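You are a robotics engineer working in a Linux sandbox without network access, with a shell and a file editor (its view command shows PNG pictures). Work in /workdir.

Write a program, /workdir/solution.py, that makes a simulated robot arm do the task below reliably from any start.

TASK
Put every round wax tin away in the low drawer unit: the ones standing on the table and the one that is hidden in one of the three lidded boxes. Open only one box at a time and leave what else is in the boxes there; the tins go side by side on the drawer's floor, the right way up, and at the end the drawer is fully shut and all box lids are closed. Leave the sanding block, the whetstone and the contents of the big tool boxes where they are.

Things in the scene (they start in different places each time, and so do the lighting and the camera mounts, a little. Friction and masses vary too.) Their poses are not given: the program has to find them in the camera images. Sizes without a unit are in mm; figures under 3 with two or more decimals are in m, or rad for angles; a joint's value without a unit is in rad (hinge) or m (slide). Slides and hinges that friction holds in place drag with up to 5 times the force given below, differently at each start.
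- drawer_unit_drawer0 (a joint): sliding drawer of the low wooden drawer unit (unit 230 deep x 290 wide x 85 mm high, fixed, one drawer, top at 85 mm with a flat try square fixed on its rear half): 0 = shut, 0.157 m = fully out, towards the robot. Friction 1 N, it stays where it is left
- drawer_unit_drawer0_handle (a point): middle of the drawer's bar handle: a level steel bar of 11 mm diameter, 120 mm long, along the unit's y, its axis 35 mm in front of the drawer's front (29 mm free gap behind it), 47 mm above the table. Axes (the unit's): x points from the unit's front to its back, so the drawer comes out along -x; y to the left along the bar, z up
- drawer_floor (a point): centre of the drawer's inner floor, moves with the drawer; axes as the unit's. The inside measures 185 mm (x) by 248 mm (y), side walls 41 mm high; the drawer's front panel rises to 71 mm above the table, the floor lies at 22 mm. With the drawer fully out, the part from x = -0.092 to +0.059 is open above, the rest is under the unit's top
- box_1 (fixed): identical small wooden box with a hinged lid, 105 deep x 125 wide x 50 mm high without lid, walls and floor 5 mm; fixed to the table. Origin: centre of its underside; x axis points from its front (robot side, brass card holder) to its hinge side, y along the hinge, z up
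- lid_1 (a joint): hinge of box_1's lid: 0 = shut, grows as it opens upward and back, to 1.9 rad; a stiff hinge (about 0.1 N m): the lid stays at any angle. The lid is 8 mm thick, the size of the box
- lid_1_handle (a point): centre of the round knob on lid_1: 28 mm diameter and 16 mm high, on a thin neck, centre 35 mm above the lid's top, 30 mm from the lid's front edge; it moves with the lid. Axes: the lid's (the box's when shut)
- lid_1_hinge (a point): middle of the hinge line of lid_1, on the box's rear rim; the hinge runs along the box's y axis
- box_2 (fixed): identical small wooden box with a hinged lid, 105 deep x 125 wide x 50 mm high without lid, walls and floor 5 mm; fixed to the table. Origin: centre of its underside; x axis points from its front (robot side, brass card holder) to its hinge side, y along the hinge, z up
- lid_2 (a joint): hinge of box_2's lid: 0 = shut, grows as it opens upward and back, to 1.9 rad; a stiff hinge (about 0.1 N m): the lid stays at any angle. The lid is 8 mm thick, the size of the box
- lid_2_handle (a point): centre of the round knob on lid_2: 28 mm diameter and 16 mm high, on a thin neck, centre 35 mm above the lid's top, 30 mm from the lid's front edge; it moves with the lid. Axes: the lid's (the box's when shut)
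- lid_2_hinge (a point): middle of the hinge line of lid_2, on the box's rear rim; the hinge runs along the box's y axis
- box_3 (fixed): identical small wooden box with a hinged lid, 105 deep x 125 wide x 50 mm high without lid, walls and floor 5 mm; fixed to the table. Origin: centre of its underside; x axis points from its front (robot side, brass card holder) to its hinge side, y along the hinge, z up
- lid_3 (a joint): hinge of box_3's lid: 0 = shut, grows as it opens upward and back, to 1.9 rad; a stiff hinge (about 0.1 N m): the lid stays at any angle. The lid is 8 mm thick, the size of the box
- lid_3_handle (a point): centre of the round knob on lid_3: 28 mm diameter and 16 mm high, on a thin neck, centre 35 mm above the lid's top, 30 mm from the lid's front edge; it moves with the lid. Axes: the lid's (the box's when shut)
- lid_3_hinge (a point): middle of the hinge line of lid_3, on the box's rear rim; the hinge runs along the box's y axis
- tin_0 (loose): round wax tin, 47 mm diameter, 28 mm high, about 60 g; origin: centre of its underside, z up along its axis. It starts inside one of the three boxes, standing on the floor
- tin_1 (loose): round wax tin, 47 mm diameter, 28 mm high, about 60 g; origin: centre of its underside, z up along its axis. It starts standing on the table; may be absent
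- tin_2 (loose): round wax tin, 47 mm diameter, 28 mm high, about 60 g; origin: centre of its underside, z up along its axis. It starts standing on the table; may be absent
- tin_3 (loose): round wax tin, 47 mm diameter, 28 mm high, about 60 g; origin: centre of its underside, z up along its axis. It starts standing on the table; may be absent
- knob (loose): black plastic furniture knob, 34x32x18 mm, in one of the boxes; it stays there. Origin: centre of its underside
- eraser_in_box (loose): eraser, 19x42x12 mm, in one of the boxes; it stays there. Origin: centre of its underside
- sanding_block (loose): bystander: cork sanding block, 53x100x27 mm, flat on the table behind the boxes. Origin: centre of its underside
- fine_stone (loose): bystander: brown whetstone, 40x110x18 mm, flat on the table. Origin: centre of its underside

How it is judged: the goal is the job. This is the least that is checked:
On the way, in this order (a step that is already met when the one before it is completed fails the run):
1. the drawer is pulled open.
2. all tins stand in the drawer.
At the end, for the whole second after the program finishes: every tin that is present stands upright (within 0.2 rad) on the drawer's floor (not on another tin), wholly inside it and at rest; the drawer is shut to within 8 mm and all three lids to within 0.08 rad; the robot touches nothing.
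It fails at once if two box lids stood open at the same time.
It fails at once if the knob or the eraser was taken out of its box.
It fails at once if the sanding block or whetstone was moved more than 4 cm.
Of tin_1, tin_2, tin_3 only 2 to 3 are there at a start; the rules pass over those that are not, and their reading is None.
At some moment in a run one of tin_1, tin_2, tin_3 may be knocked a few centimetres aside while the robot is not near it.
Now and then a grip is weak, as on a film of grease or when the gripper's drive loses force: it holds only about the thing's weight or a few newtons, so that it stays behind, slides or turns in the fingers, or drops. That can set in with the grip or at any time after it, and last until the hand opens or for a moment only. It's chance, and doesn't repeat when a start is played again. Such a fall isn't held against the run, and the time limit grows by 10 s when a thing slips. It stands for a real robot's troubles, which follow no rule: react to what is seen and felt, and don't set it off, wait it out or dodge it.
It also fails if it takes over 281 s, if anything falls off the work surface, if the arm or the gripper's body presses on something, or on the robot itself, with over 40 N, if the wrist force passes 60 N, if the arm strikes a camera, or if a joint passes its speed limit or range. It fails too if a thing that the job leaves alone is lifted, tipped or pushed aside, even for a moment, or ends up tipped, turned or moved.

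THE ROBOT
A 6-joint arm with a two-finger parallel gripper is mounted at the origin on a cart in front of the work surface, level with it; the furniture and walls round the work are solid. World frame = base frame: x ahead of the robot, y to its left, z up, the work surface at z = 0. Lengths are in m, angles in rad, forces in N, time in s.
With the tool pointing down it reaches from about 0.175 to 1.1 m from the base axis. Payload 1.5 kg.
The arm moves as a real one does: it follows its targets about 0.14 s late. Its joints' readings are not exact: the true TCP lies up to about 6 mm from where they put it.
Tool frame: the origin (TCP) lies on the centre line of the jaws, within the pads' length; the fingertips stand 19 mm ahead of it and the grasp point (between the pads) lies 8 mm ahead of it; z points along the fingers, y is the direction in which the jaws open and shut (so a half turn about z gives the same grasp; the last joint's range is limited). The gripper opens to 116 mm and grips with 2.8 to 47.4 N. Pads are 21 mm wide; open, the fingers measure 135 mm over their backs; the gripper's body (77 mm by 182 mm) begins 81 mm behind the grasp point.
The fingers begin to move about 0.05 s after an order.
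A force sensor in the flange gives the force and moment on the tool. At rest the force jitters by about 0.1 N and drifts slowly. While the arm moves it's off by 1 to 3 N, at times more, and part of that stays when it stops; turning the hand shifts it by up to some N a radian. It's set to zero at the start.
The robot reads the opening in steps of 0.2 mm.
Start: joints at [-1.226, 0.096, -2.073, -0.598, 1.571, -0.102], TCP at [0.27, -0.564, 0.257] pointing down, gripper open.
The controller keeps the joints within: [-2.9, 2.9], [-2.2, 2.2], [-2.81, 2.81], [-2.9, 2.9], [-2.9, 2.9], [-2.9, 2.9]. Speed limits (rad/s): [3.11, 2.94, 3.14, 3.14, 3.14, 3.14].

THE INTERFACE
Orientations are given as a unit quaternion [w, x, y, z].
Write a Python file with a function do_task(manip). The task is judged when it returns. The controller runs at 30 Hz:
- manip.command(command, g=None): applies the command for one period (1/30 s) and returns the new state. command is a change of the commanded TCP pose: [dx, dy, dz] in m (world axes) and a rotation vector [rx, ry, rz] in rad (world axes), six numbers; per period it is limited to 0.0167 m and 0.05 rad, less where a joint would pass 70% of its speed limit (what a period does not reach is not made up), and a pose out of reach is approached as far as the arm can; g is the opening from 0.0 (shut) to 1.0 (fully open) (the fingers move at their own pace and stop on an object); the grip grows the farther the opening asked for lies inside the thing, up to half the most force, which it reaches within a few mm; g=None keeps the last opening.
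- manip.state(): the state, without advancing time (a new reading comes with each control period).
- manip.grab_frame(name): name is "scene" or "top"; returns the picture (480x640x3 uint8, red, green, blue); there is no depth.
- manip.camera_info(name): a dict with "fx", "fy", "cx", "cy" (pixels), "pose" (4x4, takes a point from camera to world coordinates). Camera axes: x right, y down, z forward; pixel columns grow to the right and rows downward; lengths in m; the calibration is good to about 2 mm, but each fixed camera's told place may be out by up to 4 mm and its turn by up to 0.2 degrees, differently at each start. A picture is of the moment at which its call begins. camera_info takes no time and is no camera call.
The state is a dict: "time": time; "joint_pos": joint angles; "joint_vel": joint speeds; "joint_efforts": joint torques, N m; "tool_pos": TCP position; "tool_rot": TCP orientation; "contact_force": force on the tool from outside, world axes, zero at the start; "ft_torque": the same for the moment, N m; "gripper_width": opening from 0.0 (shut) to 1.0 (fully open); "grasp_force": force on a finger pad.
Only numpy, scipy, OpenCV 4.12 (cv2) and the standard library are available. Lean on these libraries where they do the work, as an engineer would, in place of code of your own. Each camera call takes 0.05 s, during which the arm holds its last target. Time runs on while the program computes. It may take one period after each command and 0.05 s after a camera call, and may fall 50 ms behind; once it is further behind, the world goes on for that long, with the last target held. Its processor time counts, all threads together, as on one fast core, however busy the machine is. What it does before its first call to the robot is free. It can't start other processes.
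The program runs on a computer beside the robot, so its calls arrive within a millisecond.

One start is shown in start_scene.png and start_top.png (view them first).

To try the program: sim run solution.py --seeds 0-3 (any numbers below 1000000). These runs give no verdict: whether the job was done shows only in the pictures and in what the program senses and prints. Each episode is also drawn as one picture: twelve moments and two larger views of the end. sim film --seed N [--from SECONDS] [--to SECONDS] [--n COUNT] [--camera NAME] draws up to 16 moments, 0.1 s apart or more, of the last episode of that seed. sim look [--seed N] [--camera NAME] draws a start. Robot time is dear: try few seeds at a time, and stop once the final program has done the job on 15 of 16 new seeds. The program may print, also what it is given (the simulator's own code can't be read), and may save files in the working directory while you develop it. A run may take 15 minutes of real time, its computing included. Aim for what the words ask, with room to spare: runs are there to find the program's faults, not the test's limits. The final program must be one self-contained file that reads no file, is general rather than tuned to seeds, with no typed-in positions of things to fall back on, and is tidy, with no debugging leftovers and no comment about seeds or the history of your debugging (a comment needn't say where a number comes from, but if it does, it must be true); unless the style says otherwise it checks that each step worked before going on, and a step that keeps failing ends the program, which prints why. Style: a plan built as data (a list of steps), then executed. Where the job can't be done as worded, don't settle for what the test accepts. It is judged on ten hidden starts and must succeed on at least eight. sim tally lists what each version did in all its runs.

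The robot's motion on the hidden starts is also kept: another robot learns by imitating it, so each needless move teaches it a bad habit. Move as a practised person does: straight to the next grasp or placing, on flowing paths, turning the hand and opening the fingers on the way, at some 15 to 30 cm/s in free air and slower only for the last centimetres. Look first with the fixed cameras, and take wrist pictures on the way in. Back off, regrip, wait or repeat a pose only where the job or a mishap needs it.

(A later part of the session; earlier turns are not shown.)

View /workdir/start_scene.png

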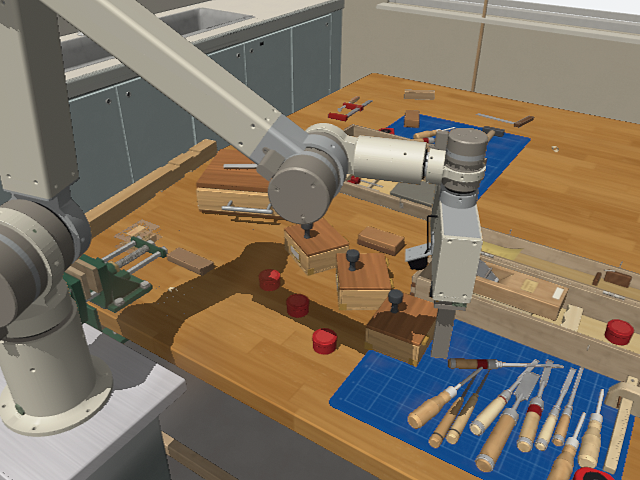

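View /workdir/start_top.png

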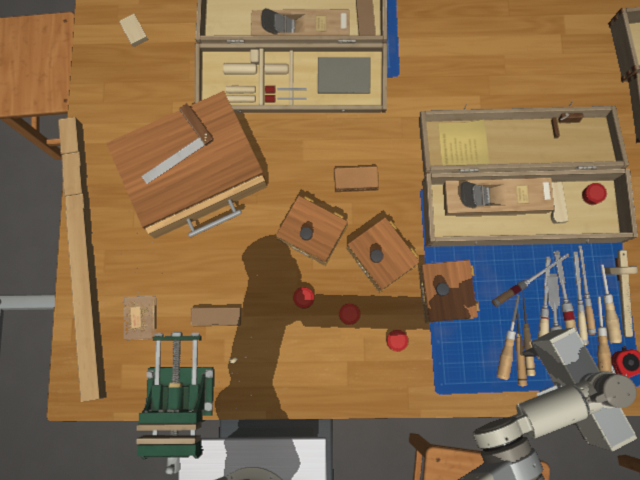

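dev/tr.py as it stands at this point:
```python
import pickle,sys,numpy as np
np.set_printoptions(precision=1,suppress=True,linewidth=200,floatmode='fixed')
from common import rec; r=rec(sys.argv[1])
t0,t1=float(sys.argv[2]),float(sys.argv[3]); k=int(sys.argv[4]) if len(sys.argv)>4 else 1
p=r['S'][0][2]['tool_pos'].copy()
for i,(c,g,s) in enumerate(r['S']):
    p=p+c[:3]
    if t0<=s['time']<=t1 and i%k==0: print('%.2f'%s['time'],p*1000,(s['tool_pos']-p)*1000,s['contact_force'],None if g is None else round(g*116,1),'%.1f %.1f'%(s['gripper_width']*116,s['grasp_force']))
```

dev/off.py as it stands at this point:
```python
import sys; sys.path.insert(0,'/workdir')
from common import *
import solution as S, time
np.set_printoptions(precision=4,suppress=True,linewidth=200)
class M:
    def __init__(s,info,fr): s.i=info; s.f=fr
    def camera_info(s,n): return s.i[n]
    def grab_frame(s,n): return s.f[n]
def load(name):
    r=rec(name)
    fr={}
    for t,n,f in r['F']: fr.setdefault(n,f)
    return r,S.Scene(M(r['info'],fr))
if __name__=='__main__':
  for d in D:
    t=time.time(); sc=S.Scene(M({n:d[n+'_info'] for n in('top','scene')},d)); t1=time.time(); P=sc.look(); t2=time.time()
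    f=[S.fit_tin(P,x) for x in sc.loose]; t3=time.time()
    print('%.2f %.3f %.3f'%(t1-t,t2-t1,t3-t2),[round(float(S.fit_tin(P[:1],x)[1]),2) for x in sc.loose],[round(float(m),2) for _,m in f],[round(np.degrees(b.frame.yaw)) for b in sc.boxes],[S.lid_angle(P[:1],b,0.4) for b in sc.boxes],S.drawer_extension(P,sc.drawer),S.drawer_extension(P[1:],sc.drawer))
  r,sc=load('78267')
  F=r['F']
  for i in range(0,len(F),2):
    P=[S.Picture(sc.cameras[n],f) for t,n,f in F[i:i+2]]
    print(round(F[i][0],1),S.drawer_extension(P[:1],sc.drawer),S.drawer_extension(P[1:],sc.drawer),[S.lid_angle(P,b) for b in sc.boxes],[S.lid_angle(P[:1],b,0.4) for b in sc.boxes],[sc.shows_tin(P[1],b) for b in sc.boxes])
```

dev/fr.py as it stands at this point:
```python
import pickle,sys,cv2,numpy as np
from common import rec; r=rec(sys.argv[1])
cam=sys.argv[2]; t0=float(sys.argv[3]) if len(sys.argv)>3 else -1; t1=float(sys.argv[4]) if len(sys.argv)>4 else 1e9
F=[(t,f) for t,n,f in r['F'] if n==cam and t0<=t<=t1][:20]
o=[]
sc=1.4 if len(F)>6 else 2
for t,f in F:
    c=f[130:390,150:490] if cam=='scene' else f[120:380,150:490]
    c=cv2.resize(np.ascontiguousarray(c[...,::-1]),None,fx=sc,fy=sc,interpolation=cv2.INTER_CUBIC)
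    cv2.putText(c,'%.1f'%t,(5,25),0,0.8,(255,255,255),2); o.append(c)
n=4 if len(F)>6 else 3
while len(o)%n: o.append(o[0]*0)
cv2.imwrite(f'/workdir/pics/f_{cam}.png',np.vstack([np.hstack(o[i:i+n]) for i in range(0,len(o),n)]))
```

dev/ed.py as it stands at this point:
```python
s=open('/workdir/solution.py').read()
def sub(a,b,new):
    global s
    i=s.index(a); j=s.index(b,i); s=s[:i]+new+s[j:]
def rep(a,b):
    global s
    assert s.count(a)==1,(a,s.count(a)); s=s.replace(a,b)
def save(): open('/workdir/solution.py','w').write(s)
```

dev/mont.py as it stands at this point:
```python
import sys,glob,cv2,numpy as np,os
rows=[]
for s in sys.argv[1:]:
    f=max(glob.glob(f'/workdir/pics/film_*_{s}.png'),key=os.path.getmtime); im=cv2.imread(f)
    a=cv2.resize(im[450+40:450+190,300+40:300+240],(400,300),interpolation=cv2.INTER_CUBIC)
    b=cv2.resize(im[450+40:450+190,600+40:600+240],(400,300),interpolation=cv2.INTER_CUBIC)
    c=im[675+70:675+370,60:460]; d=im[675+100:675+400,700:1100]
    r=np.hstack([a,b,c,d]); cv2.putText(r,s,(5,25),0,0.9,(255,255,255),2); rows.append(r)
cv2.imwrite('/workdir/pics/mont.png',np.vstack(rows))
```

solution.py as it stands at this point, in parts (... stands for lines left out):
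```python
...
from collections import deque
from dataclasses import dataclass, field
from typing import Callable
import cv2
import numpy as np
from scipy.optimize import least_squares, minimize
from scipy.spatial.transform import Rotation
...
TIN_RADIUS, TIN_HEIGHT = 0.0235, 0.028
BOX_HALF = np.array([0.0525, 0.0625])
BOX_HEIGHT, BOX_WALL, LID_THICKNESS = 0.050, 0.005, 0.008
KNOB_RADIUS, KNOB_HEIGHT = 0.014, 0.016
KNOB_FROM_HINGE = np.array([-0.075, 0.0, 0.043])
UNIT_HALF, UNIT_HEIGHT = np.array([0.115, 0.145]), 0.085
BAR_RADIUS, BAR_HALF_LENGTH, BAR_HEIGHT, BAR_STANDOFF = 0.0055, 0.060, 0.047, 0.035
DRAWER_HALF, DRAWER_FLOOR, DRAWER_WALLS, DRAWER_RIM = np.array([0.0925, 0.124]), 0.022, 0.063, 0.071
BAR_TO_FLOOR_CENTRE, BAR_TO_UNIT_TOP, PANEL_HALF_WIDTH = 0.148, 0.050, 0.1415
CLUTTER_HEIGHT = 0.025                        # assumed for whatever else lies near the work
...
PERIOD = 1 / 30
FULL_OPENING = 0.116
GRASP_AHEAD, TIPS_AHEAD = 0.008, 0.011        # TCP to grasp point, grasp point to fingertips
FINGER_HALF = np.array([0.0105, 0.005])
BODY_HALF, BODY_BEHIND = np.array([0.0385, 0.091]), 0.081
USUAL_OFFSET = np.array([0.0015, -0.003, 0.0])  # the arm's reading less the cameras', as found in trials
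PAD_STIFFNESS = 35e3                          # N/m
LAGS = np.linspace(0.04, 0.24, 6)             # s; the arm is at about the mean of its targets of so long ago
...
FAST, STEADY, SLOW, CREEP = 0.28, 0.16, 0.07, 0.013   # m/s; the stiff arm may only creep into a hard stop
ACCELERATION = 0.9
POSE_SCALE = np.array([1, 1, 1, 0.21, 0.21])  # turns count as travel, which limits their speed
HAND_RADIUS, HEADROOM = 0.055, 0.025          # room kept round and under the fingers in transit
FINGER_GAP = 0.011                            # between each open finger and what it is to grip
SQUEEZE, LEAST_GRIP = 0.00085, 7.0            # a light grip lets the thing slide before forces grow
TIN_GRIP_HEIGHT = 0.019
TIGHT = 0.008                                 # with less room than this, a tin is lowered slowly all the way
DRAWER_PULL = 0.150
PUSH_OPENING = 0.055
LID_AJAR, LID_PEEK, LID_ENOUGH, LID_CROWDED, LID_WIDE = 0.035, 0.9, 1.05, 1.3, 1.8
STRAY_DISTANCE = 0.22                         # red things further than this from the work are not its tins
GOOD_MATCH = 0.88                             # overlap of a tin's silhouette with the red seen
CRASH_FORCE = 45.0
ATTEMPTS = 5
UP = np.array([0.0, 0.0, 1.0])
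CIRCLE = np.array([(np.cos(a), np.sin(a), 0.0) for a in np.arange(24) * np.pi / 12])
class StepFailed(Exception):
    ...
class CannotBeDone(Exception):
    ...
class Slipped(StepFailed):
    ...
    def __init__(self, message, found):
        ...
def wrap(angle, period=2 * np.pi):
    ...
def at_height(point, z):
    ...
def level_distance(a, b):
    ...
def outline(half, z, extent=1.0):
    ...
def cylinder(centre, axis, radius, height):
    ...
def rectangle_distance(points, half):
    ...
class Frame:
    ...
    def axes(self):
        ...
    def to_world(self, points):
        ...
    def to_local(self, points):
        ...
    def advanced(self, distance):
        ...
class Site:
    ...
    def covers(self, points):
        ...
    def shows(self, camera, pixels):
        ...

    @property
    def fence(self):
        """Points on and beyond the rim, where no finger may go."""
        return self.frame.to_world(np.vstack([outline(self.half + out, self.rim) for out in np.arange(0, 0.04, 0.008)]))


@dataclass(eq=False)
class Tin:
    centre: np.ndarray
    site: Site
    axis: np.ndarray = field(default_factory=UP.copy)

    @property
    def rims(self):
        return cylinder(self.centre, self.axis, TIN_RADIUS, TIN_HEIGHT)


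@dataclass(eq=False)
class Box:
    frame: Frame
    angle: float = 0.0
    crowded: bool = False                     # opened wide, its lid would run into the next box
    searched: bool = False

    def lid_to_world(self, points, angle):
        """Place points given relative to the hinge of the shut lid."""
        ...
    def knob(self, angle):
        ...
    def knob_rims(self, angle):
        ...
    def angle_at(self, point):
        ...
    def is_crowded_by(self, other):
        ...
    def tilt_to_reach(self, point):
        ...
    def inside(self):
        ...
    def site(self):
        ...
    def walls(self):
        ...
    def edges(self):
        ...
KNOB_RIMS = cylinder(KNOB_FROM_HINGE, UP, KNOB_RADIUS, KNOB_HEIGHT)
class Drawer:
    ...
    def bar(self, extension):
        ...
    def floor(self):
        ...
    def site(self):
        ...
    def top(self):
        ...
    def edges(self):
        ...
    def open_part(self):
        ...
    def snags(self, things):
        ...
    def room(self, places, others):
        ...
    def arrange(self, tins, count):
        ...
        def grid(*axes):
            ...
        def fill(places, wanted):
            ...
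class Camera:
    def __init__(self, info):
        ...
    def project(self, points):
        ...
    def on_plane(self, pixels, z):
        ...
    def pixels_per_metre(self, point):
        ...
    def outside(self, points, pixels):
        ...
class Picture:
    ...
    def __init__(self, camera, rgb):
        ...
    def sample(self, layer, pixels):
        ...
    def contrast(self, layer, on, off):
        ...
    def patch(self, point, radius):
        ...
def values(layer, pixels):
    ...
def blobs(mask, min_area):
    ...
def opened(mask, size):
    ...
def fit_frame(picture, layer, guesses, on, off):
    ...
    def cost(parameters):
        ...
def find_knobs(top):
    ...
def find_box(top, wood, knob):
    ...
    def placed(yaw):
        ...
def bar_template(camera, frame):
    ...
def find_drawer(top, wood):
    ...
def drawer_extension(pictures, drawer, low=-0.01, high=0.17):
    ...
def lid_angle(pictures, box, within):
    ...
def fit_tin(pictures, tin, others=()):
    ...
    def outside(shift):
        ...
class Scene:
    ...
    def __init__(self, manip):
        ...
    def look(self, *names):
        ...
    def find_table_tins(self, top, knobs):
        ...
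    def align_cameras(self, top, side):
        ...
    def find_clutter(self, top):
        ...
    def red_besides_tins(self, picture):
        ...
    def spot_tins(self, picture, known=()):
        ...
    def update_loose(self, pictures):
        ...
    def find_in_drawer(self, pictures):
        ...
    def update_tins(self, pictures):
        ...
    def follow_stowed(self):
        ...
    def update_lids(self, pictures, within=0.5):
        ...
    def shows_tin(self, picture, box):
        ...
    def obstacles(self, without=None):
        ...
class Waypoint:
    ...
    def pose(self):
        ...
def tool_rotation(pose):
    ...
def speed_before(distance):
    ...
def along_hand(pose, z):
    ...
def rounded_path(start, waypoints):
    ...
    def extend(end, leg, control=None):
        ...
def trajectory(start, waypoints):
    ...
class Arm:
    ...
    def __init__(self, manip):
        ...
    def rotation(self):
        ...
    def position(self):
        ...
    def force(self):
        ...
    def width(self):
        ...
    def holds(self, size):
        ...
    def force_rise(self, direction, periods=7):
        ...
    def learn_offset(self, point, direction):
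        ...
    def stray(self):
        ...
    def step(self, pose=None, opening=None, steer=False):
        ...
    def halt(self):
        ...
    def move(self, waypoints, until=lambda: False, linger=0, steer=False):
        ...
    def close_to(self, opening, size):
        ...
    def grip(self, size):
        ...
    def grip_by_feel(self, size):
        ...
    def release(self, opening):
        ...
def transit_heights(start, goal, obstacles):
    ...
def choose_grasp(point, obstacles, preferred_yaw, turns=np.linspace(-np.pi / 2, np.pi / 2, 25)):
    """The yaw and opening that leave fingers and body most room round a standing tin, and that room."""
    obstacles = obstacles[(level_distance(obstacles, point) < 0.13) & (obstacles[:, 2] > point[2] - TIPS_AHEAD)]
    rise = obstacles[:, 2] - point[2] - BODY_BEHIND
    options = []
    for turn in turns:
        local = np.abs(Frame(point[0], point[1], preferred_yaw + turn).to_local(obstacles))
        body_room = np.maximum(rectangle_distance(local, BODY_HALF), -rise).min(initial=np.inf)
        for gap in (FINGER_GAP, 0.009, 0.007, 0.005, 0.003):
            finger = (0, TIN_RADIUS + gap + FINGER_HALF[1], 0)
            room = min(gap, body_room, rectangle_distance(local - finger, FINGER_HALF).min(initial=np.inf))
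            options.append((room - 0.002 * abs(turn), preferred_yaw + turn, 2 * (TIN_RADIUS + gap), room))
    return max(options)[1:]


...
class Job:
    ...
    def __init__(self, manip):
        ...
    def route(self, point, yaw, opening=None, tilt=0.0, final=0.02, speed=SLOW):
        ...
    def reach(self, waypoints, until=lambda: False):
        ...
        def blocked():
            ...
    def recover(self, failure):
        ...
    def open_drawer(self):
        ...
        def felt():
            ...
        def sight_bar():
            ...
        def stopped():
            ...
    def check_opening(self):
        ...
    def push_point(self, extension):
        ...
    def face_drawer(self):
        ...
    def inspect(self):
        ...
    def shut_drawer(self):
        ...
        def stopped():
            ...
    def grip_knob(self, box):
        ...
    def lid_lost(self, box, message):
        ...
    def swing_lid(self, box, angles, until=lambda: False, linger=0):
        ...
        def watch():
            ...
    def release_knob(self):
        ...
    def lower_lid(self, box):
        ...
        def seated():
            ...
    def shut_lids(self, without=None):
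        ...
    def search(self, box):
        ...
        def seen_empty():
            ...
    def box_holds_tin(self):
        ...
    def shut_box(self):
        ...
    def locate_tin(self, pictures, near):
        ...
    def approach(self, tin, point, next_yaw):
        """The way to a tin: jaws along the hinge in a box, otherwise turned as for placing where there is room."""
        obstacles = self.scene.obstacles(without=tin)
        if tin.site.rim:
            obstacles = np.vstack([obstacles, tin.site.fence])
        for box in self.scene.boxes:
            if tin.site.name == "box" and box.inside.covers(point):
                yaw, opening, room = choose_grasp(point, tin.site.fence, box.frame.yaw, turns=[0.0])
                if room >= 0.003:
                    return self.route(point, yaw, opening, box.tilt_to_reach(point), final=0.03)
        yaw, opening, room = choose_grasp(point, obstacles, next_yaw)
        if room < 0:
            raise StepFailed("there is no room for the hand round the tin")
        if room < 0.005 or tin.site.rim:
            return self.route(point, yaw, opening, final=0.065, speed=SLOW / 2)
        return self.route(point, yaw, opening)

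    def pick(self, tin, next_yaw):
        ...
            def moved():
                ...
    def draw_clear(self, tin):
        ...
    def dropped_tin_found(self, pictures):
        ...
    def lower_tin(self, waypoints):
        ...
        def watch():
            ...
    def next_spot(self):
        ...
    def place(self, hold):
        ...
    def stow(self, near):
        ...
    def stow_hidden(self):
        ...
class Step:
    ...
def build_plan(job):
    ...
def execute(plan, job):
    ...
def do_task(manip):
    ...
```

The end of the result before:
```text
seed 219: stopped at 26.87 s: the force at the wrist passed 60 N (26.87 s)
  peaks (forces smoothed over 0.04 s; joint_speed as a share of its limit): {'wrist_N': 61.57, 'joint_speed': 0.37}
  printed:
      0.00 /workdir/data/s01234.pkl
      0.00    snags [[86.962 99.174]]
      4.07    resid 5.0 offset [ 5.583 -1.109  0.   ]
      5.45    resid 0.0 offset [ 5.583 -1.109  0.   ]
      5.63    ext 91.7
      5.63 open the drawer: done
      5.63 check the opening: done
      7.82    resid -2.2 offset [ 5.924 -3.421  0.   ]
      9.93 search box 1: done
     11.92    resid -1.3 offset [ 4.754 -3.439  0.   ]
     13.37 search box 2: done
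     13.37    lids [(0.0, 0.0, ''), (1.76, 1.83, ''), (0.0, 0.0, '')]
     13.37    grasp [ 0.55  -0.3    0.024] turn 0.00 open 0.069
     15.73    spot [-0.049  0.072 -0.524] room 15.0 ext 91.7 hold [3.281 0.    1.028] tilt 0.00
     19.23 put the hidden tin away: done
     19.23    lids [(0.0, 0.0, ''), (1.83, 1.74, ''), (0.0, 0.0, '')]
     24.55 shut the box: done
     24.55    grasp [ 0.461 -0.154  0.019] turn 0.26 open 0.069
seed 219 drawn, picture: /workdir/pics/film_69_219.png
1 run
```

```bash
cd /workdir; python3 dev/tr.py 01234 26.2 27 1; cd dev; cat > t11.py <<'EOF'
from off import *
r,sc=load('01234'); F=r['F']; print([t.centre for t in sc.loose]); sc.drawer.extension=0.0917
print([(round(t,2),n) for t,n,f in F if t>18])
for i in range(len(F)-1):
    if F[i][1]=='top' and F[i+1][1]=='scene' and F[i+1][0]-F[i][0]<0.12 and F[i][0]>18:
        P=[S.Picture(sc.cameras[n],f) for t,n,f in F[i:i+2]]
        print(round(F[i][0],1),[[(t.site.name,t.centre.round(3)) for t in sc.spot_tins(p)] for p in P])
        sc.update_loose(P); print('  ',[(t.centre.round(3),S.fit_tin(P,t,sc.loose)[0].centre,round(S.fit_tin(P,t,sc.loose)[1],2)) for t in sc.loose])
EOF
python3 t11.py; cd ..; python3 dev/fr.py 01234 top 19 27; python3 dev/fr.py 01234 scene 19 27
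```

View /workdir/pics/f_top.png

View /workdir/pics/f_scene.png

```text
26.22 [ 463.3 -154.4  108.3] [ 8.6 -9.5 38.8] [-0.1 -0.9  1.1] 69.0 69.1 0.0
26.25 [ 463.0 -154.2   99.0] [ 8.5 -8.4 43.1] [ 0.3 -0.7  0.9] 69.0 69.1 0.0
26.28 [ 462.6 -154.0   89.8] [ 8.5 -7.6 45.8] [ 0.4 -0.9  0.7] 69.0 69.1 0.0
26.32 [ 462.3 -153.9   81.4] [ 8.5 -7.2 46.5] [-0.1 -0.7  0.6] 69.0 69.1 0.0
26.35 [ 462.0 -153.7   74.1] [ 8.3 -6.8 45.2] [ 0.2 -0.3  0.9] 69.0 69.1 0.0
26.43 [ 461.8 -153.6   67.8] [ 6.1 -5.6 29.1] [-0.1 -0.9 -1.5] 69.0 69.1 0.0
26.47 [ 462.1 -153.7   62.4] [ 4.6 -4.9 27.1] [-0.4 -1.5 -1.8] 69.0 69.1 0.0
26.50 [ 462.5 -153.9   58.0] [ 3.5 -4.3 25.5] [ 0.2 -0.9 -0.2] 69.0 69.1 0.0
26.53 [ 462.8 -154.1   54.7] [ 3.1 -4.2 24.0] [ 0.1 -0.6  0.1] 69.0 69.1 0.0
26.57 [ 463.1 -154.2   52.2] [ 3.2 -4.2 22.0] [ 0.3 -0.6  0.2] 69.0 69.1 0.0
26.60 [ 463.1 -154.2   49.9] [ 3.3 -4.3 20.0] [ 0.4 -1.1 -0.1] 69.0 69.1 0.0
26.63 [ 463.1 -154.2   47.5] [ 3.2 -4.2 18.3] [ 0.3 -1.6  0.2] 69.0 69.1 0.0
26.67 [ 463.2 -154.2   45.2] [ 3.0 -4.1 16.9] [ 0.5 -2.0  0.5] 69.0 69.1 0.0
26.70 [ 463.3 -154.3   42.9] [ 2.7 -4.0 15.9] [ 0.7 -1.7  0.0] 69.0 69.1 0.0
26.73 [ 463.5 -154.4   40.6] [ 2.5 -3.9 15.4] [ 0.5 -1.7  0.3] 69.0 69.1 0.0
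26.77 [ 463.7 -154.4   38.2] [ 2.4 -3.8 15.0] [-0.0 -1.6  0.8] 69.0 69.1 0.0
26.80 [ 463.8 -154.5   35.9] [ 2.3 -3.6 14.7] [ 0.6 -1.0  0.1] 69.0 69.1 0.0
26.83 [ 463.9 -154.6   33.6] [ 3.9 -3.7 15.9] [-10.2   0.7  61.1] 69.0 69.1 29.6
26.87 [ 465.7 -156.2   41.5] [ 5.0 -2.7  8.1] [-12.8   3.7  71.9] 69.0 69.1 35.8
[array([ 0.4553, -0.1081,  0.014 ]), array([ 0.4215, -0.2053,  0.014 ])]
[(19.23, 'top'), (19.23, 'scene'), (22.63, 'top'), (24.55, 'top'), (24.55, 'scene'), (26.35, 'scene')]
19.2 [[('table', array([ 0.462, -0.154,  0.014])), ('table', array([ 0.456, -0.108,  0.014]))], [('drawer', array([0.607, 0.162, 0.036])), ('table', array([ 0.455, -0.108,  0.014])), ('table', array([ 0.461, -0.154,  0.014]))]]
   [(array([ 0.456, -0.108,  0.014]), array([ 0.4557, -0.1095,  0.014 ]), np.float64(0.99)), (array([ 0.462, -0.154,  0.014]), array([ 0.461 , -0.1531,  0.014 ]), np.float64(0.97))]
24.6 [[('drawer', array([0.59 , 0.142, 0.036])), ('table', array([ 0.461, -0.154,  0.014])), ('table', array([ 0.455, -0.108,  0.014]))], [('drawer', array([0.61 , 0.155, 0.036])), ('table', array([ 0.455, -0.109,  0.014])), ('table', array([ 0.461, -0.155,  0.014]))]]
   [(array([ 0.461, -0.154,  0.014]), array([ 0.461 , -0.1536,  0.014 ]), np.float64(1.0)), (array([ 0.455, -0.108,  0.014]), array([ 0.4555, -0.1095,  0.014 ]), np.float64(0.99))]
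```

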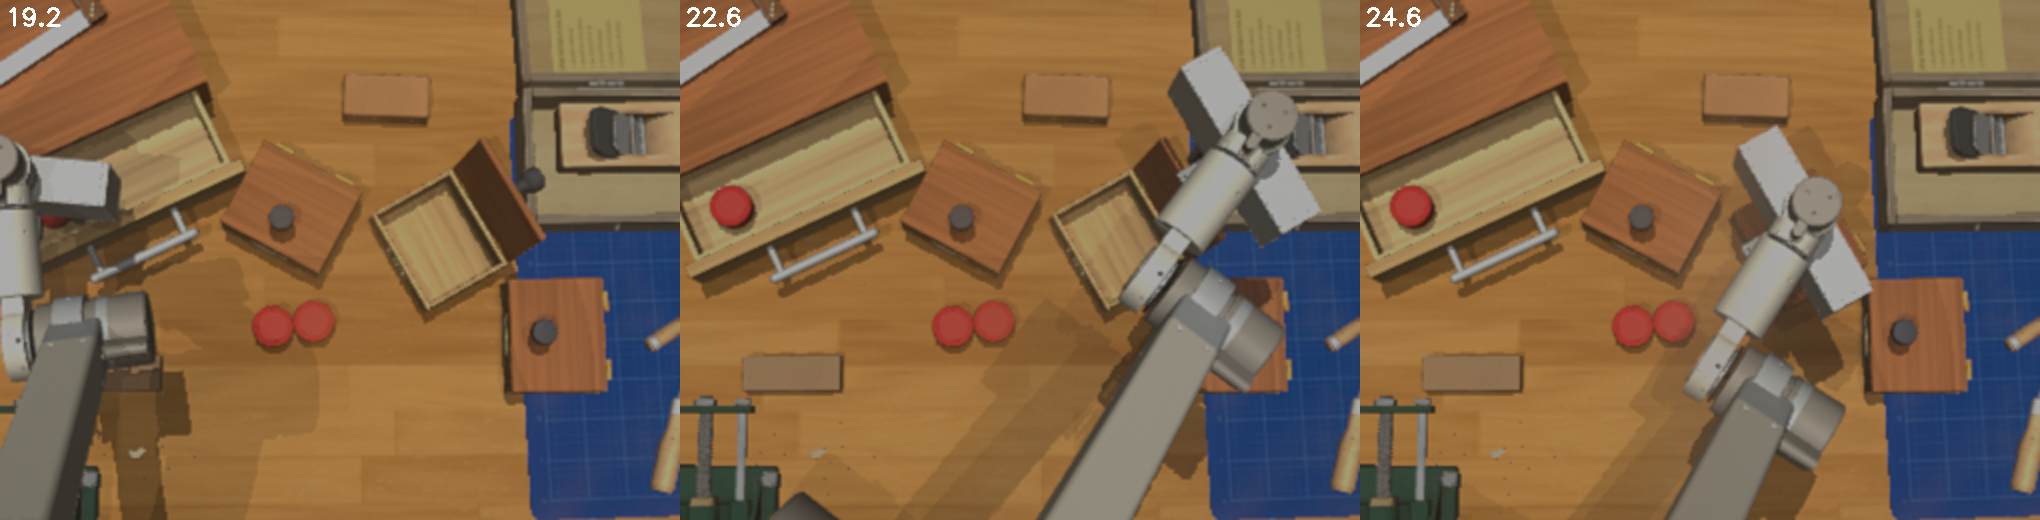

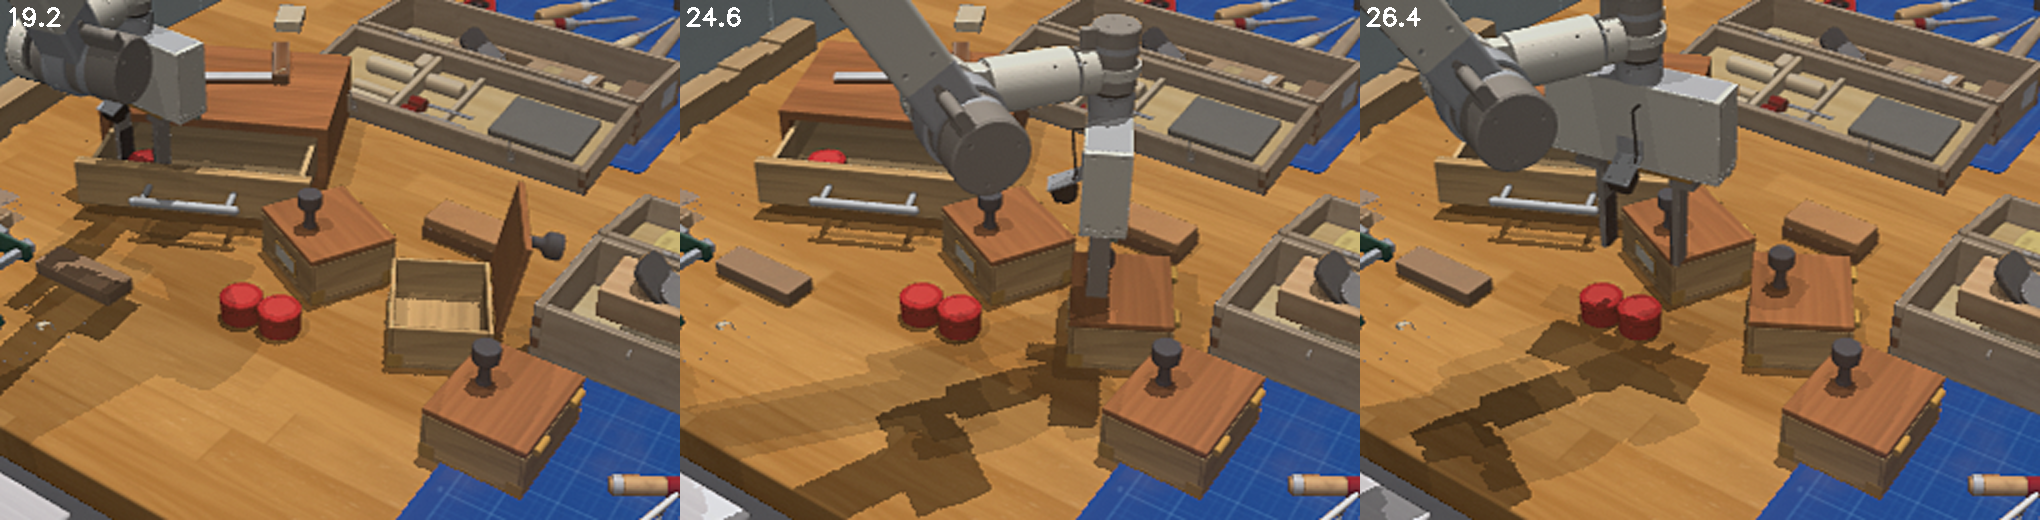

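```bash
cd /workdir/dev; python3 - <<'EOF'
from ed import *
sub('''
    @property
    def fence''','''

@dataclass(eq=False)
class Tin''','')
rep('''    """The yaw and opening that leave fingers and body most room round a standing tin, and that room."""
    obstacles = obstacles[(level_distance(obstacles, point) < 0.13) & (obstacles[:, 2] > point[2] - TIPS_AHEAD)]
''','''    """The yaw and opening that leave most room round the body and the closing fingers, and that room."""
    distance = level_distance(obstacles, point)
    obstacles = obstacles[(distance > TIN_RADIUS - 0.003) & (distance < 0.13) & (obstacles[:, 2] > point[2] - TIPS_AHEAD)]
''')
rep('''    obstacles = obstacles[(distance > TIN_RADIUS - 0.003) & (distance < 0.13) & (obstacles[:, 2] > point[2] - TIPS_AHEAD)]
''','''    beside = (distance > TIN_RADIUS - 0.003) & (distance < 0.13)
    obstacles = obstacles[beside & (obstacles[:, 2] > point[2] - TIPS_AHEAD)]
''')
rep('''            finger = (0, TIN_RADIUS + gap + FINGER_HALF[1], 0)
            room = min(gap, body_room, rectangle_distance(local - finger, FINGER_HALF).min(initial=np.inf))
''','''            swept = np.array([FINGER_HALF[0], TIN_RADIUS + gap + 2 * FINGER_HALF[1]])
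            room = min(gap, body_room, rectangle_distance(local, swept).min(initial=np.inf))
''')
rep('local = np.abs(Frame(point[0], point[1], preferred_yaw + turn).to_local(obstacles))','local = Frame(point[0], point[1], preferred_yaw + turn).to_local(obstacles)')
rep('''        obstacles = self.scene.obstacles(without=tin)
        if tin.site.rim:
            obstacles = np.vstack([obstacles, tin.site.fence])
''','')
rep('choose_grasp(point, tin.site.fence, box','choose_grasp(point, box.walls, box')
rep('choose_grasp(point, obstacles, next_yaw)','choose_grasp(point, self.scene.obstacles(without=tin), next_yaw)')
save()
EOF
sed -n 128,155p ../solution.py
cat > t12.py <<'EOF'
from off import *
import glob
r,sc=load('01234'); sc.drawer.extension=0.0917
sc.loose=[S.Tin(np.array(c),sc.table) for c in ([0.461,-0.1536,0.014],[0.4555,-0.1095,0.014])]
for t in sc.loose: print(np.round(S.choose_grasp(S.at_height(t.centre,0.019),sc.obstacles(t),sc.drawer.shut.yaw-0.524),4))
# start positions and simulated knocks, on every recorded start
rng=np.random.default_rng(0); rooms=[]; kn=[]; seen=set()
for f in sorted(glob.glob('../data/s*.pkl')):
    try: r,sc=load(f[-9:-4])
    except Exception as e: print(f,e); continue
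    key=round(sc.drawer.shut.x,4)
    if key in seen: continue
    seen.add(key)
    sc.drawer.extension=min([b for b,_ in sc.drawer.snags([b.walls for b in sc.boxes]+sc.clutter)]+[0.15])
    for t in sc.loose:
        y=sc.drawer.shut.yaw-np.pi/2
        rooms.append(S.choose_grasp(S.at_height(t.centre,0.019),sc.obstacles(t),y)[2])
        o=sc.obstacles(t); low=o[o[:,2]<0.075]
        for a in rng.uniform(0,6.28,6):
            p=t.centre.copy(); d=np.array([np.cos(a),np.sin(a),0])*0.001
            for k in range(55):
                if S.level_distance(low,p+d).min()<0.0235: break
                p+=d
            kn.append(S.choose_grasp(S.at_height(p,0.019),o,y)[2])
print(len(seen),np.sort(rooms)[:10]*1000,len(rooms)); print(np.sort(kn)[:25]*1000,len(kn))
EOF
python3 t12.py
```

```text

    def to_local(self, points):
        return (np.asarray(points) - (self.x, self.y, 0.0)) @ self.axes.T

    def advanced(self, distance):
        return Frame(*self.to_world((distance, 0, 0))[:2], self.yaw)


@dataclass
class Site:
    """A surface a tin can stand on; with a rim, it is seen only through the opening."""
    name: str
    floor: float
    frame: Frame = field(default_factory=lambda: Frame(0.0, 0.0, 0.0))
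    half: np.ndarray = field(default_factory=lambda: np.full(2, np.inf))
    rim: float | None = None

    def covers(self, points):
        return (np.abs(self.frame.to_local(points)[..., :2]) < self.half).all(-1)

    def shows(self, camera, pixels):
        return self.covers(camera.on_plane(pixels, self.rim or self.floor + TIN_HEIGHT / 2))


@dataclass(eq=False)
class Tin:
    centre: np.ndarray
    site: Site
[-1.2683  0.069   0.0074]
[-1.0065  0.069   0.0063]
23 [11. 11. 11. 11. 11. 11. 11. 11. 11. 11.] 57
[ 2.8564  4.4173  4.7184  5.5788  7.1312  8.0975  8.4641  8.8156  8.9667  9.2217  9.8036  9.8307 10.5221 10.7647 10.7736 10.7739 10.787  10.7888 10.9816 11.     11.     11.     11.     11.
 11.    ] 342
```

```bash
cd /workdir; sim run solution.py --seeds 219 | grep -vE ': done$'; awk 'length>120{print FILENAME":"FNR": "length}' solution.py; for f in $(grep -oP 'def \K\w+' solution.py | sort -u); do n=$(grep -c "\b$f\b" solution.py); [ $n -lt 2 ] && echo unused? $f; done; sed -n '/def spot_tins/,/^# -.*moving/p' solution.py; sed -n '/^def choose_grasp/,$p' solution.py | sed -n '1,20p;/def push_point/,/# The boxes/p;/def box_holds_tin/,$p'
```

```text
seed 219: ran (41.19 s, 0.06 s of it while the program computed)
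  peaks (forces smoothed over 0.04 s; joint_speed as a share of its limit): {'wrist_N': 29.44, 'joint_speed': 0.37}
  printed:
    all tins are put away
seed 219 drawn, picture: /workdir/pics/film_70_219.png
1 run
unused? do_task
    def spot_tins(self, picture, known=()):
        """A rough place for each tin that a picture shows, other than the known ones."""
        sites = [box.site for box in self.boxes] + [self.drawer.top, self.drawer.site, self.table]
        camera, tins = picture.camera, []
        red = picture.red & ~self.other_red[camera]
        for tin in known:
            pixels = picture.patch(tin.centre, 2 * TIN_RADIUS)
            red[pixels[:, 1], pixels[:, 0]] &= camera.outside(tin.rims, pixels) > 2
        for pixels in blobs(opened(red, 3), 60):
            site = next(site for site in sites if site.shows(camera, pixels.mean(0)))
            z = site.floor + TIN_HEIGHT / 2
            rims = camera.project(Tin(camera.on_plane(pixels.mean(0), z), site).rims)
            count = max(1, round(len(pixels) / cv2.contourArea(cv2.convexHull(rims.astype(np.float32)))))
            _, _, centres = cv2.kmeans(pixels.astype(np.float32), count, None,
                                       (cv2.TERM_CRITERIA_MAX_ITER, 10, 0), 2, cv2.KMEANS_PP_CENTERS)
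            tins += [Tin(camera.on_plane(centre, z), site) for centre in centres]
        return [tin for tin in tins if level_distance(self.landmarks, tin.centre).min() < STRAY_DISTANCE]

    def update_loose(self, pictures):
        """Find the tins that are outside the drawer."""
        self.loose = []
        for picture in pictures:
            self.loose += [tin for tin in self.spot_tins(picture, self.stowed) if tin.site.name != "drawer"
                           and all(level_distance(tin.centre, known.centre) > 1.7 * TIN_RADIUS for known in self.loose)]

    def find_in_drawer(self, pictures):
        """The tins that stand on the drawer's floor, and the others in it; any under the unit's top stay there."""
        standing, fallen = [tin for tin in self.stowed if not tin.site.covers(tin.centre)], []
        for count, picture in enumerate(pictures, 1):
            known = standing + fallen
            spotted = [tin for tin in self.spot_tins(picture, known) if tin.site.name == "drawer"]
            for rough in spotted:
                tin, match = fit_tin(pictures[:count], rough, spotted + known)
                (standing if match > GOOD_MATCH else fallen).append(tin)
            if len(standing + fallen) >= len(self.stowed):
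                break
        return standing, fallen

    def update_tins(self, pictures):
        self.update_loose(pictures)
        self.stowed, fallen = self.find_in_drawer(pictures)
        self.loose += fallen

    def follow_stowed(self):
        """See whether a tin in the drawer has been knocked aside, if the arm leaves them all in view."""
        standing, _ = self.find_in_drawer(self.look("top"))
        if len(standing) == len(self.stowed) and any(
                min(level_distance(tin.centre, known.centre) for known in self.stowed) > 0.01 for tin in standing):
            self.stowed = standing

    def update_lids(self, pictures, within=0.5):
        """Measure the lids' angles; returns the boxes whose knobs were seen."""
        angles = {box: lid_angle(pictures, box, within) for box in self.boxes}
        seen = [box for box, angle in angles.items() if angle is not None]
        for box in seen:
            box.angle = angles[box]
        return seen

    def shows_tin(self, picture, box):
        pixels = np.argwhere(picture.red)[:, ::-1]
        return box.inside.shows(picture.camera, pixels).sum() > 25

    def obstacles(self, without=None):
        tins = [tin.rims for tin in self.loose + self.stowed if tin is not without]
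        return np.vstack([self.drawer.edges, *self.clutter, *tins, *(box.edges for box in self.boxes)])


# ---------------------------------------------------------------- moving
def choose_grasp(point, obstacles, preferred_yaw, turns=np.linspace(-np.pi / 2, np.pi / 2, 25)):
    """The yaw and opening that leave most room round the body and the closing fingers, and that room."""
    distance = level_distance(obstacles, point)
    beside = (distance > TIN_RADIUS - 0.003) & (distance < 0.13)
    obstacles = obstacles[beside & (obstacles[:, 2] > point[2] - TIPS_AHEAD)]
    rise = obstacles[:, 2] - point[2] - BODY_BEHIND
    options = []
    for turn in turns:
        local = Frame(point[0], point[1], preferred_yaw + turn).to_local(obstacles)
        body_room = np.maximum(rectangle_distance(local, BODY_HALF), -rise).min(initial=np.inf)
        for gap in (FINGER_GAP, 0.009, 0.007, 0.005, 0.003):
            swept = np.array([FINGER_HALF[0], TIN_RADIUS + gap + 2 * FINGER_HALF[1]])
            room = min(gap, body_room, rectangle_distance(local, swept).min(initial=np.inf))
            options.append((room - 0.002 * abs(turn), preferred_yaw + turn, 2 * (TIN_RADIUS + gap), room))
    return max(options)[1:]


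# ---------------------------------------------------------------- the job

class Job:
    def push_point(self, extension):
        """Where the open hand, turned as it is, touches the front of the bar."""
        drawer, turn = self.scene.drawer, self.arm.target[3] - self.scene.drawer.shut.yaw
        reach = FINGER_HALF[0] * abs(np.cos(turn)) + (PUSH_OPENING / 2 + 2 * FINGER_HALF[1]) * abs(np.sin(turn))
        return drawer.bar(extension + BAR_RADIUS + reach) - 0.003 * UP

    def face_drawer(self):
        start = self.push_point(self.scene.drawer.extension + 0.014)
        if np.linalg.norm(self.arm.target[:3] - start) > 0.01:
            self.reach(self.route(start, self.arm.target[3], PUSH_OPENING))

    def inspect(self):
        """From in front of the drawer, ready to push it, see that nothing is left to do."""
        scene = self.scene
        while len(scene.stowed) < self.tin_count:
            self.stow(self.arm.position)
        self.shut_lids()
        self.face_drawer()
        top, = scene.look("top")
        scene.update_tins([top])
        if len(scene.stowed) < self.tin_count:
            raise StepFailed(f"only {len(scene.stowed)} of {self.tin_count} tins stand in the drawer")
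        scene.update_lids([top])
        if any(box.angle > LID_AJAR for box in scene.boxes):
            raise StepFailed("a lid stands ajar")

    def shut_drawer(self):
        arm, drawer = self.arm, self.scene.drawer
        self.face_drawer()
        yaw, inward = arm.target[3], drawer.shut.axes[0]

        def stopped():
            if (self.push_point(0) - arm.position) @ inward < 0.01:
                return arm.force_rise(-inward) > 4.5
            return all((arm.forces[0] - arm.forces[k]) @ inward > 15 for k in (-1, -2))   # a jam, not a bump

        # The bar is met slowly, so that the tins are not jolted.
        arm.move([Waypoint(self.push_point(to), yaw,
                           min(speed_before(to - 0.002), SLOW if to > drawer.extension - 0.006 else STEADY))
                  for to in np.linspace(drawer.extension + 0.01, -0.012, 60)], stopped)
        arm.halt()
        clear = arm.target[:3] - 0.02 * inward
        arm.move([Waypoint(clear + 0.015 * UP, yaw), Waypoint(clear - 0.04 * inward + 0.1 * UP, yaw)])
        extension = drawer_extension(self.scene.look(), drawer)
        if extension is None or extension > 0.004:
            raise StepFailed("the drawer is not seen to be shut")
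        drawer.extension = extension

    # The boxes.
    def box_holds_tin(self):
        top, side = self.scene.look()
        self.scene.update_lids([top, side])
        return self.tin_box.angle > LID_PEEK and self.scene.shows_tin(side, self.tin_box)

    def shut_box(self):
        while self.box_holds_tin():
            self.stow_hidden()
        self.shut_lids()

    # The tins.

    def locate_tin(self, pictures, near):
        """The upright tin outside the drawer that is nearest to a point."""
        scene = self.scene
        scene.update_loose(pictures)
        for tin in sorted(scene.loose, key=lambda rough: level_distance(rough.centre, near)):
            fitted, match = fit_tin(pictures, tin, scene.loose + scene.stowed)
            if match > 0.8:
                tin.centre = fitted.centre
                return tin
        raise StepFailed("no tin is seen standing upright" if scene.loose else "no tin is in sight")

    def approach(self, tin, point, next_yaw):
        """The way to a tin: jaws along the hinge in a box, otherwise turned as for placing where there is room."""
        for box in self.scene.boxes:
            if tin.site.name == "box" and box.inside.covers(point):
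                yaw, opening, room = choose_grasp(point, box.walls, box.frame.yaw, turns=[0.0])
                if room >= 0.003:
                    return self.route(point, yaw, opening, box.tilt_to_reach(point), final=0.03)
        yaw, opening, room = choose_grasp(point, self.scene.obstacles(without=tin), next_yaw)
        if room < 0:
            raise StepFailed("there is no room for the hand round the tin")
        if room < 0.005 or tin.site.rim:
            return self.route(point, yaw, opening, final=0.065, speed=SLOW / 2)
        return self.route(point, yaw, opening)

    def pick(self, tin, next_yaw):
        """Grip a tin, with a last look on the way down in case it has moved; returns where it is in the hand."""
        arm, scene = self.arm, self.scene
        for _ in range(ATTEMPTS):
            point = at_height(tin.centre, tin.site.floor + TIN_GRIP_HEIGHT)
            pictures = []

            def moved():
                if pictures or tin.site.rim or np.linalg.norm(arm.target[:3] - point) > 0.05:
                    return False
                pictures.extend(scene.look("scene"))
                seen, match = fit_tin(pictures, tin, scene.loose)
                return match < 0.7 or level_distance(seen.centre, tin.centre) > 0.005

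            if not self.reach(self.approach(tin, point, next_yaw), moved):
                break
            arm.halt()
            tin = self.locate_tin(pictures, tin.centre)
        if scene.stowed:
            arm.step(opening=2 * TIN_RADIUS)
            scene.follow_stowed()
        if not arm.grip_by_feel(2 * TIN_RADIUS):
            raise StepFailed("the fingers missed the tin")
        scene.loose.remove(tin)
        hold = Frame(0, 0, arm.target[3]).to_local(point - arm.position) * (1, 0, 1)
        self.draw_clear(tin)
        return hold

    def draw_clear(self, tin):
        """Slide a gripped tin out from under anything that would catch it on its way up."""
        arm, edges = self.arm, self.scene.obstacles()
        edges = edges[edges[:, 2] > tin.site.floor + TIN_HEIGHT + 0.002]
        away = at_height(tin.centre - edges[level_distance(edges, tin.centre).argmin()], 0)
        overlap = TIN_RADIUS - np.linalg.norm(away)
        if overlap > -0.002:
            clear = arm.target[:3] + away / np.linalg.norm(away) * (overlap + 0.006) + 0.002 * UP
            arm.move([Waypoint(clear, arm.target[3], SLOW, tilt=arm.target[4])])

    def dropped_tin_found(self, pictures):
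        """Whether all tins that are not in the drawer are in sight."""
        self.scene.update_loose(pictures)
        return len(self.scene.loose) == self.tin_count - len(self.scene.stowed)

    def lower_tin(self, waypoints):
        """Carry the tin along the waypoints until they end or it meets something."""
        arm, goal = self.arm, waypoints[-1].position
        contact = deque([True], maxlen=3)

        def watch():
            contact.append(arm.holds(2 * TIN_RADIUS))
            descending = level_distance(arm.position, goal) < 0.012 and arm.position[2] < UNIT_HEIGHT + 0.03
            return not any(contact) or (descending and arm.force_rise(UP, 4) > 3.5)

        arm.move(waypoints, watch, linger=4, steer=True)
        if not any(contact):
            raise Slipped("the tin slipped from the fingers", self.dropped_tin_found)
        arm.halt()

    def next_spot(self):
        """Where in the drawer the next tin goes (x, y, turn of the hand), and the room round it."""
        scene = self.scene
        spots, room = scene.drawer.arrange(scene.stowed, max(self.tin_count - len(scene.stowed), 1))
        if room < 0:
            raise StepFailed("no room is left in the drawer")
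        return spots[0], room

    def place(self, hold):
        """Set the tin down in the drawer, edging away from whatever it lands on; failing that, take it back."""
        arm, scene, drawer = self.arm, self.scene, self.scene.drawer
        origin = arm.target
        spot, room = self.next_spot()
        yaw, tilt = drawer.shut.yaw + spot[2], arm.target[4]
        hold = Frame(0, 0, yaw).to_world(hold)
        point = drawer.floor.to_world((spot[0], spot[1], DRAWER_FLOOR + TIN_GRIP_HEIGHT - 0.001)) - hold
        tight = room < TIGHT
        waypoints = self.route(point, yaw, tilt=tilt, final=UNIT_HEIGHT - DRAWER_FLOOR + 0.012 if tight else 0.03)
        for waypoint in waypoints[1:]:
            waypoint.position = at_height(point, waypoint.position[2])
        for _ in range(ATTEMPTS):
            self.lower_tin(waypoints)
            underside = DRAWER_FLOOR + arm.position[2] - point[2]
            if underside < DRAWER_FLOOR + 0.018:  # the tin may have slid down in the fingers
                break
            edges = scene.obstacles()
            wrong_height = np.maximum(np.abs(edges[:, 2] - underside - 0.004) - 0.006, 0)
            misfit = level_distance(edges, arm.position) + 10 * wrong_height
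            away = at_height(arm.position - edges[misfit.argmin()], 0)
            point = point + away / np.linalg.norm(away) * np.clip(room, 0.001, 0.003)
            above = arm.position[2] + 0.005
            waypoints = [Waypoint(position, yaw, speed, tilt=tilt) for position, speed in
                         ((at_height(arm.position, above), SLOW), (at_height(point, above), CREEP), (point, SLOW / 2))]
        else:
            self.lower_tin(self.route(origin[:3], origin[3], tilt=tilt))
            raise StepFailed("the tin would not go into the drawer")
        arm.release(arm.width + np.clip(room, 0.004, 0.011))
        scene.stowed.append(Tin(at_height(arm.position + hold, DRAWER_FLOOR + TIN_HEIGHT / 2), drawer.site))

    def stow(self, near):
        """Put the loose tin nearest to a point into the drawer."""
        scene = self.scene
        spot, _ = self.next_spot()
        pictures = scene.look()
        scene.update_lids(pictures)
        self.place(self.pick(self.locate_tin(pictures, near), scene.drawer.shut.yaw + spot[2]))

    def stow_hidden(self):
        if self.tin_box is None:
            raise StepFailed("no tin was seen in any box")
        if self.tin_box.angle < LID_ENOUGH:
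            self.search(self.tin_box)
        self.stow(self.tin_box.frame.to_world((0, 0, 0)))


@dataclass
class Step:
    name: str
    action: Callable[[], None]
    done: Callable[[], bool] = lambda: False  # lets a step be passed over, at first or after a mishap


def build_plan(job):
    scene = job.scene
    plan = [Step("open the drawer", job.open_drawer, lambda: job.drawer_out),
            Step("check the opening", job.check_opening)]
    boxes = sorted(scene.boxes, key=lambda box: (box.crowded, level_distance(box.knob(0), scene.drawer.bar(0))))
    plan += [Step(f"search box {number}", lambda box=box: job.search(box), lambda: job.tin_box is not None)
             for number, box in enumerate(boxes, 1)]
    plan += [Step("put the hidden tin away", job.stow_hidden, lambda: len(scene.stowed) > 0),
             Step("shut the box", job.shut_box)]
    plan += [Step(f"put tin {count} away", lambda: job.stow(job.arm.position),
                  lambda count=count: len(scene.stowed) >= count)
             for count in range(2, job.tin_count + 1)]
    plan += [Step("inspect the work", job.inspect),
             Step("shut the drawer", job.shut_drawer, lambda: scene.drawer.extension < 0.003)]
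    return plan


def execute(plan, job):
    for step in plan:
        for attempt in range(1, ATTEMPTS + 1):
            try:
                if not step.done():
                    step.action()
                    print(f"{step.name}: done")
                break
            except StepFailed as failure:
                print(f"{step.name}: attempt {attempt} failed, {failure}")
                job.recover(failure)
        else:
            raise CannotBeDone(f"could not {step.name} in {ATTEMPTS} attempts")


def do_task(manip):
    try:
        job = Job(manip)
        execute(build_plan(job), job)
    except (StepFailed, CannotBeDone) as failure:
        print(f"stopped: {failure}")
    else:
        print("all tins are put away")
```

```bash
cd /workdir; md5sum solution.py; sim run solution.py --seeds 220-224 | grep -vE ': done$|printed|drawn'; python3 dev/mont.py 220 221 222 223 224
```

View /workdir/pics/mont.png

```text
63c18a8986e1f12ac709dbb55c17eb1a  solution.py
seed 220: ran (43.93 s)
  peaks (forces smoothed over 0.04 s; joint_speed as a share of its limit): {'wrist_N': 29.52, 'joint_speed': 0.39}
    all tins are put away
seed 221: ran (46.95 s, 0.05 s of it while the program computed)
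  peaks (forces smoothed over 0.04 s; joint_speed as a share of its limit): {'wrist_N': 37.85, 'joint_speed': 0.37}
    all tins are put away
seed 222: ran (42.33 s, 0.1 s of it while the program computed)
  peaks (forces smoothed over 0.04 s; joint_speed as a share of its limit): {'wrist_N': 27.6, 'joint_speed': 0.33}
    inspect the work: attempt 1 failed, only 1 of 4 tins stand in the drawer
    inspect the work: attempt 2 failed, no tin is in sight
    inspect the work: attempt 3 failed, no tin is in sight
    inspect the work: attempt 4 failed, no tin is in sight
    inspect the work: attempt 5 failed, no tin is in sight
    stopped: could not inspect the work in 5 attempts
seed 223: ran (40.02 s, 0.05 s of it while the program computed)
  peaks (forces smoothed over 0.04 s; joint_speed as a share of its limit): {'wrist_N': 31.42, 'joint_speed': 0.36}
    all tins are put away
seed 224: ran (48.04 s, 0.11 s of it while the program computed)
  peaks (forces smoothed over 0.04 s; joint_speed as a share of its limit): {'wrist_N': 31.59, 'joint_speed': 0.36}
    all tins are put away
5 run
```

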